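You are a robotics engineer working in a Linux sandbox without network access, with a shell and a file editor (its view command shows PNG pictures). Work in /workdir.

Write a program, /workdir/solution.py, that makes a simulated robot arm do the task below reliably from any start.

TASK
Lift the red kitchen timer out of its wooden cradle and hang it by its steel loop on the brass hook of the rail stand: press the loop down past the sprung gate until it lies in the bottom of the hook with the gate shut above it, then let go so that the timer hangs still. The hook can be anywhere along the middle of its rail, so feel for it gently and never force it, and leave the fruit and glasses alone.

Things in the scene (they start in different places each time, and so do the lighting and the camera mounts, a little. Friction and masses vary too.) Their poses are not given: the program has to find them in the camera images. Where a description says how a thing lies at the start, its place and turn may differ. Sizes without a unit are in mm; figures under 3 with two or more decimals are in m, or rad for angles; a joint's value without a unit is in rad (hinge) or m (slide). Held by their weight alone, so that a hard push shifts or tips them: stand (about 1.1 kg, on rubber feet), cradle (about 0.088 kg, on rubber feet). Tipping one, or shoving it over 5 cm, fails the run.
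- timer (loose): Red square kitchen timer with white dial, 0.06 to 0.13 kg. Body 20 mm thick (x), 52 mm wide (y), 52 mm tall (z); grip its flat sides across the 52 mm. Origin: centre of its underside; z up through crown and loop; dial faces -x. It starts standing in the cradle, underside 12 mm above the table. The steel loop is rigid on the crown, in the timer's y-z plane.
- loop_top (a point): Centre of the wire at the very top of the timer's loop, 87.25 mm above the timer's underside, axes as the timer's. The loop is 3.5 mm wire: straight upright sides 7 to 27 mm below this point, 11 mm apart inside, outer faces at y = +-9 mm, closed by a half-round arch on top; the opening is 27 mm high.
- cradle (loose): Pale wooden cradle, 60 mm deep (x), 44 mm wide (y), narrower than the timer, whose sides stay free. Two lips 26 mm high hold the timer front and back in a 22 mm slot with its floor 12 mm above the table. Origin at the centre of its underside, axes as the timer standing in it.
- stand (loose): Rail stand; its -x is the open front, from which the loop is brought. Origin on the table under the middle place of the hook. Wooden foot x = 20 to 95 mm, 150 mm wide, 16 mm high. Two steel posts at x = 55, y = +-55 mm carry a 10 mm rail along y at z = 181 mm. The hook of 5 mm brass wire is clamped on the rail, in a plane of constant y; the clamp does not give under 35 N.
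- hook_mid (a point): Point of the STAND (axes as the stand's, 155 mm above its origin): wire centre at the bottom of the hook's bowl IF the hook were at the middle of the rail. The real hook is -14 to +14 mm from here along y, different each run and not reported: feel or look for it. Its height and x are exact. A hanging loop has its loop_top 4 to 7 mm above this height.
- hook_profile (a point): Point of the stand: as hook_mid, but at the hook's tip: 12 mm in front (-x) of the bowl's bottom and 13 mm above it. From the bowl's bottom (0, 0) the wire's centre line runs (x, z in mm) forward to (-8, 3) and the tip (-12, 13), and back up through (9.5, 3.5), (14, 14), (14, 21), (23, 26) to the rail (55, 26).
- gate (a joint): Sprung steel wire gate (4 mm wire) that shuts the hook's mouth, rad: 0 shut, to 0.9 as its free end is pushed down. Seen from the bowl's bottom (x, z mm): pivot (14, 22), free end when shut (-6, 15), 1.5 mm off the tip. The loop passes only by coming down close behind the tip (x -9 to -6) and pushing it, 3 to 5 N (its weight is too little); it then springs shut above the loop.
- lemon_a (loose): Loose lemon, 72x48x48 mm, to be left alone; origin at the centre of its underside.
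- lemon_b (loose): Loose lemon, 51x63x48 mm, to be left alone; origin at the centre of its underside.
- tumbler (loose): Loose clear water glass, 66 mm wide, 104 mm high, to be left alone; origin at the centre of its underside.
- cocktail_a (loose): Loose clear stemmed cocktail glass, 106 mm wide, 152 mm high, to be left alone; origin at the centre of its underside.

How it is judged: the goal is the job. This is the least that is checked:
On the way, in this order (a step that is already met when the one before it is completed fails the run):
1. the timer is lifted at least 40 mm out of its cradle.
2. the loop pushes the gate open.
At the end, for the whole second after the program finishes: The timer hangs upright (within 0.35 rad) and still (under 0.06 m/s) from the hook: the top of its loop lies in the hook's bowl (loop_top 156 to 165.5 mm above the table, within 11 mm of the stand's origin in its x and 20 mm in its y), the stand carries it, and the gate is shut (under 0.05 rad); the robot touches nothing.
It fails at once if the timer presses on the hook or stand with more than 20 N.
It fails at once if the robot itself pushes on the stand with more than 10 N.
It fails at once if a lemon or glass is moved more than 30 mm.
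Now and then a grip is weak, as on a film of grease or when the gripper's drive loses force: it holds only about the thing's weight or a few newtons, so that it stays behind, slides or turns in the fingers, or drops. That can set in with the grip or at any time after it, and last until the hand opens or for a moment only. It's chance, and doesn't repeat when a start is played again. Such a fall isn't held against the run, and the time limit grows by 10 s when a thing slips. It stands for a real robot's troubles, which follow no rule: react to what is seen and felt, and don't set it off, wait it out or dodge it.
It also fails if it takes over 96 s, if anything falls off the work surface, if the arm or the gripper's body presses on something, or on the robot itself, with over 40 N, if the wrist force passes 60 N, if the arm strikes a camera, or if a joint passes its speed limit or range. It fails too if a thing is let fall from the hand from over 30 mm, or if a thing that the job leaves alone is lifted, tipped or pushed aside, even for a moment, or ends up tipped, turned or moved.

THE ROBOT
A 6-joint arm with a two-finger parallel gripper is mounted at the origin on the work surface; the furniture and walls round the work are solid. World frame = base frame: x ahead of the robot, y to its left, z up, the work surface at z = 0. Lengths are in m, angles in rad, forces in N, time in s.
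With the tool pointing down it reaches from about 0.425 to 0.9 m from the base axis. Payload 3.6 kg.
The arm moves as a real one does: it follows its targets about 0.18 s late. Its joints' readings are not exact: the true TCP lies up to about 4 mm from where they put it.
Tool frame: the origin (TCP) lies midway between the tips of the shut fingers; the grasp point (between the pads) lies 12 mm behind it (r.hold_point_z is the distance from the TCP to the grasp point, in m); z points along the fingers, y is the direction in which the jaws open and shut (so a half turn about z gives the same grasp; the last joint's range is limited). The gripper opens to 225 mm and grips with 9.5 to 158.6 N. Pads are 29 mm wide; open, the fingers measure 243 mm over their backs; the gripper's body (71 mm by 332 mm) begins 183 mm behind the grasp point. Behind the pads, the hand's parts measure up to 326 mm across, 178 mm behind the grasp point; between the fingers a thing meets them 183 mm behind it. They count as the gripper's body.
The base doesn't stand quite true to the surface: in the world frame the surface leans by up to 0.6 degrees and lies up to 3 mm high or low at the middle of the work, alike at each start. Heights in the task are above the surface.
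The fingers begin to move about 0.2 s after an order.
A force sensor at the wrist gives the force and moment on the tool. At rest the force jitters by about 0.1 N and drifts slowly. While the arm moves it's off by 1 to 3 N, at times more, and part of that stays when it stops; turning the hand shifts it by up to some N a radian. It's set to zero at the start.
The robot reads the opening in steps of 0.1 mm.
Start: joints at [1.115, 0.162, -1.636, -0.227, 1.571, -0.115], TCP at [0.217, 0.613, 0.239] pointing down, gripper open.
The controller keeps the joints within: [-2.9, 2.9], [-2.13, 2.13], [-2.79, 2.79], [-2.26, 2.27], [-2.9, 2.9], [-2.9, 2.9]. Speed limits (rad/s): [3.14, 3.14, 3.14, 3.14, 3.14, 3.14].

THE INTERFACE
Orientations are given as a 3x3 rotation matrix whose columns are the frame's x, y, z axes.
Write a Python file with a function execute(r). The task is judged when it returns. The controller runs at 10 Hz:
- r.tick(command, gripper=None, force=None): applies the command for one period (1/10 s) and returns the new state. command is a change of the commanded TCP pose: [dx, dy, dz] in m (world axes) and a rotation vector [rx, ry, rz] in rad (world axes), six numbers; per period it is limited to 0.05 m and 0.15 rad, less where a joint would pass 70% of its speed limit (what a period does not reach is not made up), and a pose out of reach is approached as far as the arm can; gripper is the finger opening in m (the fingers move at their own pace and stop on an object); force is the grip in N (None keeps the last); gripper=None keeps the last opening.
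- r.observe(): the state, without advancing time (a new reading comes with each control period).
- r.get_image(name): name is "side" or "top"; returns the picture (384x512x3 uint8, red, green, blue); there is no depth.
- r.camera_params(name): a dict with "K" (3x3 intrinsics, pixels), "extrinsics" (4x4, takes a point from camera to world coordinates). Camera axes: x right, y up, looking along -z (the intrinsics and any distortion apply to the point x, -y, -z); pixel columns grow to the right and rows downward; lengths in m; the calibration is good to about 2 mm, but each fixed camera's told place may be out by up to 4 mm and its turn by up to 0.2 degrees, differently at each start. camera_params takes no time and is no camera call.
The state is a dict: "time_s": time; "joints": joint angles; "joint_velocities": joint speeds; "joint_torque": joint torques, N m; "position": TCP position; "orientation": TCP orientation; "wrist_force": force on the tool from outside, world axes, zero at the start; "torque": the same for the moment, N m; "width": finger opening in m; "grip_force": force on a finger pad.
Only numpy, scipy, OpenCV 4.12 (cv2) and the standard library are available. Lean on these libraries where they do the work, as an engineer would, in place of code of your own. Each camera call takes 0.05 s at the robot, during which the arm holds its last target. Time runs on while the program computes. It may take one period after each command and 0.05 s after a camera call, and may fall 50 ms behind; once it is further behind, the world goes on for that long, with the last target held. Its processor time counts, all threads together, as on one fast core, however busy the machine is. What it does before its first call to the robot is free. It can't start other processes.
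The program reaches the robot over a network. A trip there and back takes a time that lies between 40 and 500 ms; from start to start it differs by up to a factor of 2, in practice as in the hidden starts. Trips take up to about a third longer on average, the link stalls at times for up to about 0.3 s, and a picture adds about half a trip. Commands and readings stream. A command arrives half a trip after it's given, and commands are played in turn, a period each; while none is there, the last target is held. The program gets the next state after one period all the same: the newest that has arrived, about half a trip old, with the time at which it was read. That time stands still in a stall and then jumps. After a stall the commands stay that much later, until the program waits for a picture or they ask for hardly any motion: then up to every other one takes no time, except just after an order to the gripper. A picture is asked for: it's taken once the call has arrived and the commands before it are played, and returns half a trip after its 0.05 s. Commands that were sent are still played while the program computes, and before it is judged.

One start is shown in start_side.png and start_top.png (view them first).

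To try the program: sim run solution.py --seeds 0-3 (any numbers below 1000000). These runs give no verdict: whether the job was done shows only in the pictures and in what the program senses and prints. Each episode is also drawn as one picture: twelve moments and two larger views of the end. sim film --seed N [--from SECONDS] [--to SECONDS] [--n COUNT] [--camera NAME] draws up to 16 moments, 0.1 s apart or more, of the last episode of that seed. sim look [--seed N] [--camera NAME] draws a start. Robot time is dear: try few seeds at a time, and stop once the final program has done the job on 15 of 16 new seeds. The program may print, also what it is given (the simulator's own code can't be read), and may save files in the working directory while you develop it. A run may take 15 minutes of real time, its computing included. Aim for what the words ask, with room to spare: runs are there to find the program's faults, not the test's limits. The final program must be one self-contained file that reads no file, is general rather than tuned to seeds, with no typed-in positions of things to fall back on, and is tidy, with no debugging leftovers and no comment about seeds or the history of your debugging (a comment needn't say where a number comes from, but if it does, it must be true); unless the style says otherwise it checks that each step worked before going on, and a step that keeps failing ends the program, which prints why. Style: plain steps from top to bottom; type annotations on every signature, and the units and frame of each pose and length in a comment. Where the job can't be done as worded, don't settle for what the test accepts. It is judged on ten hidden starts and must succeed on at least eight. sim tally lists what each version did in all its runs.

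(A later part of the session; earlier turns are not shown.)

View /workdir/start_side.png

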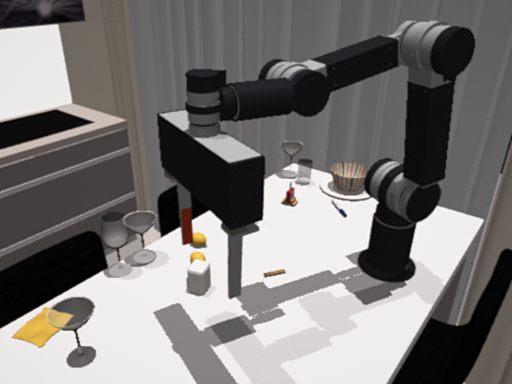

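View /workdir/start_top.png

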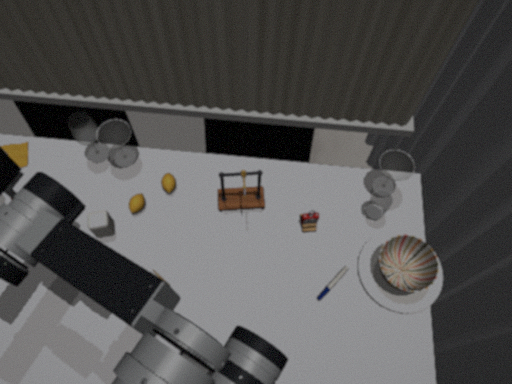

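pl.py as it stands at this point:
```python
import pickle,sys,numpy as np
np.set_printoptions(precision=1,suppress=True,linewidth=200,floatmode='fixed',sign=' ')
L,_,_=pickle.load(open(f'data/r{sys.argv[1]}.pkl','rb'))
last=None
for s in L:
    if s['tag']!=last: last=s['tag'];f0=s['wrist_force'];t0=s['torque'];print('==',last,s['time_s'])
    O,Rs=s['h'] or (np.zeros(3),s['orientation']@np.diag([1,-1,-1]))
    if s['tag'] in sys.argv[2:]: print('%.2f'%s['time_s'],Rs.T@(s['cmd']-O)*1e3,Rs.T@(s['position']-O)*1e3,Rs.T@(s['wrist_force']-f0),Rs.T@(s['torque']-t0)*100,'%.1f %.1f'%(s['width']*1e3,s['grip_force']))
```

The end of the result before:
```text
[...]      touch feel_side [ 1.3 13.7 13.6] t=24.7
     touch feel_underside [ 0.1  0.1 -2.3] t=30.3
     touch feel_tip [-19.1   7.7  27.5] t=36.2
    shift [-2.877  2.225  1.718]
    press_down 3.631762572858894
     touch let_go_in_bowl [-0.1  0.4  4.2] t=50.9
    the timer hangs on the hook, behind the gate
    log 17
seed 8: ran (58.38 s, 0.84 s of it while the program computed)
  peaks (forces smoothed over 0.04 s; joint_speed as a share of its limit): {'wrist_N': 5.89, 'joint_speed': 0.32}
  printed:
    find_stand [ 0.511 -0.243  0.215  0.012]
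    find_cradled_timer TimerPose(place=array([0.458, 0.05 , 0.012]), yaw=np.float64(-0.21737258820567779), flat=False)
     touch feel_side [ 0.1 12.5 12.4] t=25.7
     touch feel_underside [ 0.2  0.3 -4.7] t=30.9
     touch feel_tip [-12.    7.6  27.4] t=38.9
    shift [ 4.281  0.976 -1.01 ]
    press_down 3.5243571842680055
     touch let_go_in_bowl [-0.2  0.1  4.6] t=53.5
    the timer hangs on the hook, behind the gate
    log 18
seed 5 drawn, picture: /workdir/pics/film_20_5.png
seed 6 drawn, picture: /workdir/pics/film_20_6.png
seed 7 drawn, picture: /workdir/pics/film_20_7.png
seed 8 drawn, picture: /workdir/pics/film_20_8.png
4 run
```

```bash
cd /workdir; python3 pl.py 19 feel_side | awk '$1>22.5 && $1<26.5'; echo; python3 pl.py 19 feel_underside feel_tip thread_loop regrip_on_table| awk '($1>30.3 && $1<31.8)||($1>37 && $1<38.3)||($1>40.5 && $1<42)'; python3 pl.py 16 press_down let_go_in_bowl | awk 'NR%3==0'
```

```bash
cd /workdir; sim film --seed 6 --from 22 --to 42 --n 6 --camera side
```

```text
22.63 [  0.0  17.5  12.0] [  0.2  17.7  10.2] [-0.5  0.7  0.0] [ 1.3 -1.1 -1.5] 51.8 49.9
22.72 [  0.0  17.5  12.0] [  0.2  17.7  10.7] [-0.5  0.8 -0.0] [ 0.7 -0.5 -0.5] 51.8 49.9
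22.81 [  0.0  17.5  12.0] [  0.2  17.7  11.2] [-0.3  0.4  0.0] [ 1.1  0.3 -0.2] 51.8 49.9
22.93 [  0.0  17.5  12.0] [  0.2  17.7  11.9] [-0.5  0.4  0.3] [ 0.9  0.2 -1.2] 51.8 49.9
23.02 [  0.0  17.5  12.0] [  0.2  17.7  12.3] [-0.5  0.3  0.3] [-0.3  0.4 -0.9] 51.8 49.9
23.13 [  0.0  17.5  12.0] [  0.2  17.7  12.5] [-0.4  0.3  0.3] [ 0.7  0.8 -1.4] 51.8 49.9
23.22 [-0.0 17.1 12.0] [  0.2  17.7  12.5] [-0.4  0.3  0.4] [ 0.1 -0.2 -1.0] 51.8 49.9
23.32 [  0.0  16.7  12.0] [  0.2  17.7  12.5] [-0.4  0.3  0.2] [ 0.1 -0.1 -0.3] 51.8 49.9
23.42 [  0.0  16.3  12.0] [  0.2  17.7  12.5] [-0.5  0.2  0.2] [ 0.3  0.3 -0.4] 51.8 49.9
23.50 [  0.0  15.9  12.0] [  0.2  17.7  12.5] [-0.6  0.5  0.2] [ 0.6 -0.3 -1.1] 51.8 49.9
23.63 [  0.0  15.5  12.0] [  0.2  17.7  12.5] [-0.4  0.4  0.3] [ 0.0  0.5 -0.2] 51.8 49.9
23.73 [-0.0 15.1 12.0] [  0.2  17.6  12.6] [-0.6  0.2  0.3] [ 0.5  0.1 -0.2] 51.8 49.9
23.84 [  0.0  14.7  12.0] [  0.3  17.6  12.6] [-0.4  0.6  0.2] [ 0.4  0.4 -1.4] 51.8 49.9
23.93 [  0.0  14.3  12.0] [  0.3  17.6  12.7] [-0.3  0.2  0.1] [ 0.0 -0.6 -0.4] 51.8 49.9
24.00 [  0.0  13.9  12.0] [  0.4  17.6  12.7] [-0.3  0.5  0.1] [ 0.5 -0.2 -0.6] 51.8 49.9
24.13 [  0.0  13.6  12.0] [  0.4  17.2  12.8] [-0.3  0.3  0.3] [ 1.5  0.1 -0.6] 51.8 49.9
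24.23 [-0.0 13.2 12.0] [  0.4  16.4  12.8] [-0.4  0.3  0.1] [ 0.5  1.1 -1.1] 51.8 49.9
24.31 [  0.0  12.8  12.0] [  0.4  15.7  12.9] [-0.1  0.3  0.2] [ 0.0 -0.6 -0.5] 51.8 49.9
24.41 [-0.0 12.4 12.0] [  0.3  15.0  12.9] [-0.7  0.2  0.3] [-0.3  1.3 -0.1] 51.8 49.9
24.52 [  0.0  12.0  12.0] [  0.3  14.3  13.0] [-0.3  0.6  0.2] [15.9  0.1 -0.1] 51.8 49.8
24.59 [  0.0  11.6  12.0] [  0.3  14.0  13.0] [ 0.0  2.4  0.1] [73.5 -6.0  0.6] 51.8 49.8
24.68 [-0.0 11.2 12.0] [  0.3  13.7  13.0] [ 0.2  3.6 -0.3] [103.2 -12.3   0.3] 51.8 49.8
24.82 [  0.3  16.2  13.0] [  0.3  13.1  13.0] [-0.3  3.6 -0.2] [99.0 -6.3 -0.2] 51.8 49.8
24.93 [  0.2  14.0  12.7] [  0.3  10.0  13.1] [-0.2  3.4 -0.2] [100.3  -1.4  -0.1] 51.8 49.8
25.02 [  0.1  15.0  12.2] [  0.3   9.6  13.2] [-0.3  3.6 -0.1] [98.5 -0.8  0.1] 51.8 49.8
25.11 [-0.0 15.5 12.0] [  0.4   9.2  13.2] [-0.3  3.2 -0.0] [ 91.7   2.4   0.1] 51.8 49.8
25.23 [-0.0 15.5 11.0] [  0.3   9.2  13.3] [-0.1  1.5  0.4] [58.8 -8.4 -0.5] 51.8 49.8
25.33 [-0.0 15.5  8.3] [  0.3  10.3  13.2] [-0.4 -0.0  0.7] [-1.8  1.6 -1.4] 51.8 49.9
25.43 [-0.0 15.5  4.3] [  0.4  11.9  13.2] [-0.0  0.7  0.6] [ 0.4 -0.2 -0.6] 51.8 49.9
25.51 [-0.0 15.5 -0.5] [  0.6  13.2  13.2] [-0.1  0.2  0.2] [ 2.0 -0.5 -0.6] 51.8 49.9
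25.59 [-0.0 15.5 -5.3] [  0.7  14.1  13.2] [-0.5  0.1  0.2] [ 2.7 -0.5 -0.2] 51.8 49.9
25.73 [-0.0 15.5 -9.3] [  1.9  14.8  13.6] [ 0.1  0.6  1.4] [ 0.7 -4.6 -0.1] 51.8 49.9
25.79 [ -0.0  15.5 -12.0] [  2.9  14.7  12.9] [ 0.5  0.3  2.4] [-2.0 -7.8 -0.2] 51.8 49.9
25.92 [ -0.0  15.5 -13.0] [  1.9  15.2   7.1] [-0.0 -0.1  0.4] [ 0.2  2.8 -0.3] 51.8 49.9
26.01 [ -0.0  14.5 -13.0] [  1.1  15.4   2.1] [-0.6  0.1  0.5] [ 0.3  1.3 -1.1] 51.8 49.9
26.10 [ -0.0  11.6 -13.0] [ 0.7 15.5 -2.6] [-0.8 -0.1  0.0] [ 0.2  0.9 -0.2] 51.8 49.9
26.23 [ -0.0   7.8 -13.0] [ 0.3 15.6 -8.1] [-0.0  0.2 -0.1] [-0.2  0.4 -0.7] 51.8 49.9
26.29 [  0.0   3.9 -13.0] [ 0.2 15.7 -9.8] [-0.2  0.2  0.0] [ 0.2  1.0 -0.0] 51.8 49.9
26.38 [  0.0   1.0 -13.0] [  0.2  15.7 -11.3] [-0.5  0.6 -0.5] [-0.3  1.4 -0.5] 51.8 49.9

30.32 [ 0.0  0.0 -2.2] [ 0.2  0.4 -3.8] [-0.3 -1.0 -0.2] [-6.5  0.3 -0.0] 51.8 49.9
30.44 [ 0.0  0.0 -1.8] [ 0.2  0.4 -3.3] [-0.5 -0.8 -0.4] [-6.1  0.5 -0.6] 51.8 49.9
30.52 [ 0.0  0.0 -1.4] [ 0.2  0.4 -3.0] [-0.3 -0.8 -0.2] [-6.6  0.7 -0.6] 51.8 49.9
30.63 [ 0.0  0.0 -1.0] [ 0.2  0.4 -2.5] [-0.5 -1.0 -0.3] [-5.9  1.2 -0.2] 51.8 49.9
30.71 [ 0.0  0.0 -0.6] [ 0.2  0.4 -2.2] [-0.0 -0.5 -0.4] [-5.4  1.4 -0.4] 51.8 49.9
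30.77 [ 0.0  0.0 -0.2] [ 0.2  0.4 -2.0] [-0.3 -1.0 -0.6] [-5.7  0.9 -0.7] 51.8 49.9
30.84 [ 0.0  0.0  0.2] [ 0.2  0.4 -1.8] [ 0.5 -0.7 -2.1] [ -3.0 -10.8  -0.6] 51.8 49.9
31.03 [ 0.0  0.0  0.6] [-0.3  0.6 -1.4] [ 2.0 -0.2 -7.2] [ 15.0 -61.2   0.4] 51.8 49.8
31.13 [ 0.2  0.4 -3.9] [-0.4  0.6 -1.2] [ 1.2 -0.6 -7.8] [  9.8 -46.9  -0.6] 51.8 49.9
31.19 [ 0.1  0.3 -7.2] [-0.3  0.6 -3.2] [ 1.5 -0.4 -7.6] [  8.3 -48.8   0.1] 51.8 49.9
31.27 [ 0.0  0.1 -9.1] [-0.1  0.5 -2.7] [ 1.6 -0.5 -7.9] [  6.3 -47.7   0.2] 51.8 49.9
31.43 [  0.0   0.0 -10.0] [ 0.1  0.5 -1.9] [ 1.1 -0.4 -7.3] [  7.4 -43.0  -0.6] 51.8 49.9
31.51 [ -0.9   0.0 -10.0] [ 0.1  0.5 -1.9] [ 0.0  0.0  0.0] [ 0.0  0.0  0.0] 51.8 49.9
31.60 [ -3.4   0.0 -10.0] [ 0.6  0.4 -1.6] [-1.1  0.7 -2.3] [20.5  8.3 -0.0] 51.8 49.8
31.72 [ -7.3   0.0 -10.0] [ 3.9 -0.6 -0.6] [-0.3  0.3  4.7] [10.5 36.5 -1.2] 51.8 49.8
37.12 [-17.1   7.3  27.0] [-19.5   7.6  27.4] [-2.0 -0.5  6.8] [-11.5  47.0  -0.4] 51.8 49.9
37.23 [-16.7   7.3  27.0] [-19.1   7.7  27.3] [-1.6 -0.2  6.8] [-9.6 48.6 -0.3] 51.8 49.9
37.33 [-16.3   7.3  27.0] [-18.7   7.7  27.3] [-2.2  0.2  6.6] [ 2.4 61.0 -0.7] 51.8 49.9
37.43 [-15.9   7.3  27.0] [-18.3   7.7  27.3] [-2.7  0.6  6.7] [23.4 76.9 -0.9] 51.8 49.8
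37.53 [-15.5   7.3  27.0] [-18.0   7.8  27.2] [-3.2  1.6  6.6] [48.0 91.2 -1.8] 51.8 49.8
37.58 [-20.5   7.7  27.3] [-17.8   7.8  27.2] [-3.3  2.2  6.7] [59.0 95.6 -2.5] 51.8 49.8
37.68 [-18.7   7.6  27.3] [-15.1   7.8  27.4] [-3.2  2.3  6.8] [68.7 91.3 -1.1] 51.8 49.8
37.78 [-19.6   7.4  27.1] [-14.7   7.8  27.4] [-3.2  2.4  6.4] [75.4 84.9 -1.3] 51.8 49.8
37.92 [-20.0   7.2  27.0] [-14.0   7.7  27.5] [-2.8  2.9  6.4] [81.6 79.1 -0.8] 51.8 49.8
38.03 [-20.0   6.2  26.3] [-13.8   7.7  27.5] [ 0.0  0.0  0.0] [ 0.0  0.0  0.0] 51.8 49.8
38.13 [-20.0   3.6  24.8] [-13.8   7.7  27.5] [ 0.7 -0.1 -1.7] [ -1.3 -11.8   0.2] 51.8 49.8
38.23 [-20.0   1.1  23.2] [-13.8   7.7  28.6] [ 1.4 -1.4  0.8] [-41.8 -31.1   1.1] 51.8 49.8
40.53 [-13.5  -0.0  22.5] [-17.8  -0.2  21.7] [ 0.7 -3.5  0.4] [-96.2 -21.6   0.6] 51.8 49.9
40.63 [-12.9  -0.0  22.5] [-16.6  -0.6  22.3] [ 0.8 -3.0  0.5] [-96.6 -20.3   0.6] 51.8 49.9
40.73 [-12.3  -0.0  22.5] [-15.7  -0.7  22.6] [ 0.3 -3.1  0.3] [-96.1 -19.3   0.6] 51.8 49.9
40.75 [-11.7  -0.0  22.5] [-15.5  -0.7  22.7] [ 0.4 -3.0  0.1] [-95.9 -19.4   0.9] 51.8 49.9
40.92 [-11.1  -0.0  22.5] [-14.1  -0.2  22.9] [ 0.3 -4.1  0.0] [-129.1  -10.6   -1.0] 51.8 49.9
41.03 [-10.5  -0.0  22.5] [-13.4  -0.2  23.0] [ 0.2 -5.0  0.1] [-150.5   -8.2   -0.1] 51.8 49.9
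41.13 [-9.9 -0.0 22.5] [-12.8  -0.1  23.0] [ 0.4 -5.5 -0.0] [-166.1   -9.2   -0.2] 51.8 49.9
41.20 [-15.8  -0.2  22.9] [-12.4  -0.1  23.1] [ 0.6 -5.7  0.2] [-172.0  -10.2   -0.3] 51.8 49.9
41.27 [-16.9  -0.2  22.9] [-11.9  -0.0  23.1] [ 0.0  0.0  0.0] [ 0.0  0.0  0.0] 51.8 49.9
41.43 [-20.0  -0.2  22.9] [-10.9   0.0  23.1] [-0.4  0.2  0.4] [-0.8  7.5 -1.2] 51.8 49.9
41.53 [-24.4  -0.2  22.9] [-10.4   0.0  23.1] [ 0.7  0.3 -0.1] [ 2.4 -7.6 -1.0] 51.8 49.9
41.62 [-29.4  -0.2  22.9] [-10.4   0.0  23.1] [ 0.4  0.5 -0.3] [ 2.8 -6.7 -0.8] 51.8 49.9
41.70 [-33.8  -0.2  22.9] [-10.1  -0.0  23.9] [ 2.7  0.3  1.5] [  9.0 -40.8  -0.5] 51.8 49.9
41.78 [-36.9  -0.2  22.9] [-11.7   0.4  24.4] [ 1.8 -0.6  1.2] [-25.4 -41.0   0.3] 51.8 49.9
41.93 [-38.0  -0.2  22.9] [-17.7   1.1  24.0] [ 0.3  3.4 -0.3] [81.5 -9.1 -0.5] 51.8 49.9
41.97 [-38.0  -0.2  22.9] [-19.2   1.0  24.0] [ 0.3  3.1  0.1] [ 79.7 -10.0  -1.0] 51.8 49.9
== feel_side 13.2083
== thread_loop 36.8167
41.12 [-7.5 -0.0 21.9] [-7.4  0.3 23.0] [ 0.1  0.1 -0.0] [ 0.7  0.8  0.5] 51.8 50.0
41.42 [-7.6 -0.0 21.0] [-6.9  0.3 23.1] [-0.0  0.2  0.0] [ 1.1  0.6 -0.4] 51.8 50.0
41.71 [-7.6 -0.0 20.1] [-6.0  0.3 23.1] [ 0.1  0.1 -0.1] [ 0.2  1.4 -0.6] 51.8 50.0
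42.02 [-7.7 -0.0 19.2] [-5.0  0.3 23.0] [ 0.6 -0.2  0.4] [ 2.1 -5.1  0.3] 51.8 50.0
42.29 [-7.8 -0.0 18.4] [-7.0  0.3 20.6] [-0.3 -0.1 -0.3] [-0.4  1.5 -0.1] 51.8 50.0
42.62 [-7.8 -0.0 17.5] [-7.5  0.3 19.3] [-0.4 -0.6  1.6] [-20.2  10.7  -0.3] 51.8 50.0
42.89 [-7.9 -0.0 16.6] [-7.7  0.3 18.4] [-0.4 -0.7  1.6] [-25.3  15.3  -1.2] 51.8 50.0
43.21 [-7.9 -0.0 15.7] [-7.8  0.3 17.4] [-0.5 -0.8  1.9] [-22.0  24.0  -0.8] 51.8 50.0
43.52 [-8.0 -0.0 14.8] [-7.9  0.3 16.4] [-1.1 -0.6  1.9] [-18.8  35.3  -1.0] 51.8 50.0
43.83 [-7.8  0.0 13.9] [-8.0  0.3 15.5] [-1.5 -0.4  1.7] [-14.9  48.8  -1.0] 51.8 50.0
44.12 [-7.6 -0.0 13.1] [-7.9  0.3 14.6] [-2.2 -0.7  1.6] [-13.2  61.8  -1.5] 51.8 50.0
44.41 [-7.4 -0.0 12.3] [-7.7  0.3 13.8] [-2.6 -0.6  1.3] [-11.9  73.5  -1.8] 51.8 50.0
44.73 [-7.1 -0.0 11.4] [-7.4  0.3 12.9] [-2.6 -0.2  1.5] [-9.8 88.0 -1.9] 51.8 50.0
45.02 [-6.9 -0.0 10.6] [-7.0  0.3 12.2] [ 0.3 -0.1 -0.2] [ 1.5  0.0 -0.1] 51.8 50.0
45.30 [-6.1 -0.0 10.2] [-6.8  0.3 11.4] [ 0.0  0.1 -0.4] [ 1.1  1.8 -1.1] 51.8 50.0
45.61 [-3.4 -0.0  9.8] [-6.7  0.3 10.5] [-0.1  0.1  0.1] [ 0.5 -0.3  0.0] 51.8 50.0
45.89 [-1.2 -0.0  9.5] [-6.9  0.3  8.5] [ 2.3 -0.4  2.1] [-13.6 -52.7   0.1] 51.8 50.0
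46.21 [-1.0 -0.0  9.5] [-3.3  0.3  8.8] [ 0.5  0.1  0.0] [ 0.2 -3.8 -0.3] 51.8 50.0
46.48 [-1.0 -0.0  9.5] [-1.3  0.2  9.8] [ 0.3 -0.2 -0.2] [-0.6 -0.3 -0.0] 51.8 50.0
46.73 [-1.0 -0.0  9.5] [-1.0  0.2 10.0] [-0.0 -0.0  0.3] [-1.1  1.0  0.2] 51.8 50.0
47.02 [-1.0 -0.0  9.1] [-0.9  0.2 10.0] [-0.1 -0.1  0.1] [-0.8  1.1  0.4] 51.8 50.0
47.32 [-0.9 -0.0  8.5] [-0.6  0.2 10.0] [ 0.1 -0.0  0.2] [-0.3 -1.1  0.2] 51.8 50.0
47.62 [-0.8 -0.0  7.9] [ 0.0  0.2  9.9] [-0.1  0.0  0.1] [ 1.1  2.2 -0.1] 51.8 50.0
47.92 [-0.7 -0.0  7.3] [ 0.7  0.2  9.8] [-0.2  0.1  0.1] [ 1.2  2.7  1.2] 51.8 50.0
48.23 [-0.7 -0.0  6.7] [ 1.3  0.2  9.6] [-0.1  0.1  0.0] [ 1.2  2.7  0.6] 51.8 50.0
48.48 [-0.6 -0.0  6.1] [-0.0  0.2  8.0] [-0.3 -0.2  0.1] [ 0.4  1.2  0.1] 51.8 50.0
48.83 [-0.5 -0.0  5.5] [-0.5  0.2  6.9] [-0.4 -0.2  0.5] [ 0.6  1.9  0.2] 51.8 50.0
49.09 [-0.5  0.0  5.0] [-0.5  0.2  6.3] [-0.1  0.1  0.1] [ 0.2  2.1  1.2] 51.8 50.0
49.40 [-0.4  0.0  4.4] [-0.2  0.2  5.8] [-0.6 -0.9  2.6] [-24.9  17.1   0.6] 51.8 50.0
49.73 [-0.4  0.2  6.0] [ 0.1  0.2  5.6] [-1.8 -2.6  6.9] [-75.3  46.4   0.3] 51.8 50.0
50.02 [-0.4  0.2  6.0] [ 0.1  0.4  5.5] [-0.6 -0.5 -0.0] [-3.1 10.9  1.9] 58.2 0.0
50.33 [-0.4  0.2 12.9] [-1.6  0.6  4.5] [-0.2 -0.1  1.1] [-0.8  0.3  1.3] 91.2 0.0
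50.62 [-0.4  0.2 45.8] [-2.9  0.6  7.6] [-0.6  0.1  0.1] [-0.4 -1.3 -0.4] 92.0 0.0
50.91 [-0.4  0.2 93.9] [-0.9  0.6 33.7] [ 0.0 -0.2  0.5] [ 0.2  0.7  0.3] 92.0 0.0
51.22 [ -0.4   0.2 138.8] [-0.4  0.6 78.8] [-0.2 -1.0  1.0] [-0.6  0.2  0.5] 92.0 0.0
51.52 [ -0.4   0.2 163.4] [ -0.5   0.6 122.7] [-0.5  0.3  0.9] [ 0.1  0.4  0.1] 92.0 0.0
51.78 [ -0.4   0.2 165.2] [ -0.5   0.6 152.1] [-0.7  0.3  1.4] [ 0.4  1.3  0.8] 92.0 0.0
52.12 [ -0.4   0.2 165.2] [ -0.5   0.6 164.8] [-0.5 -0.0  1.3] [-1.0  2.0  0.5] 92.0 0.0
```

```text
picture: /workdir/pics/part_0_6.png
```

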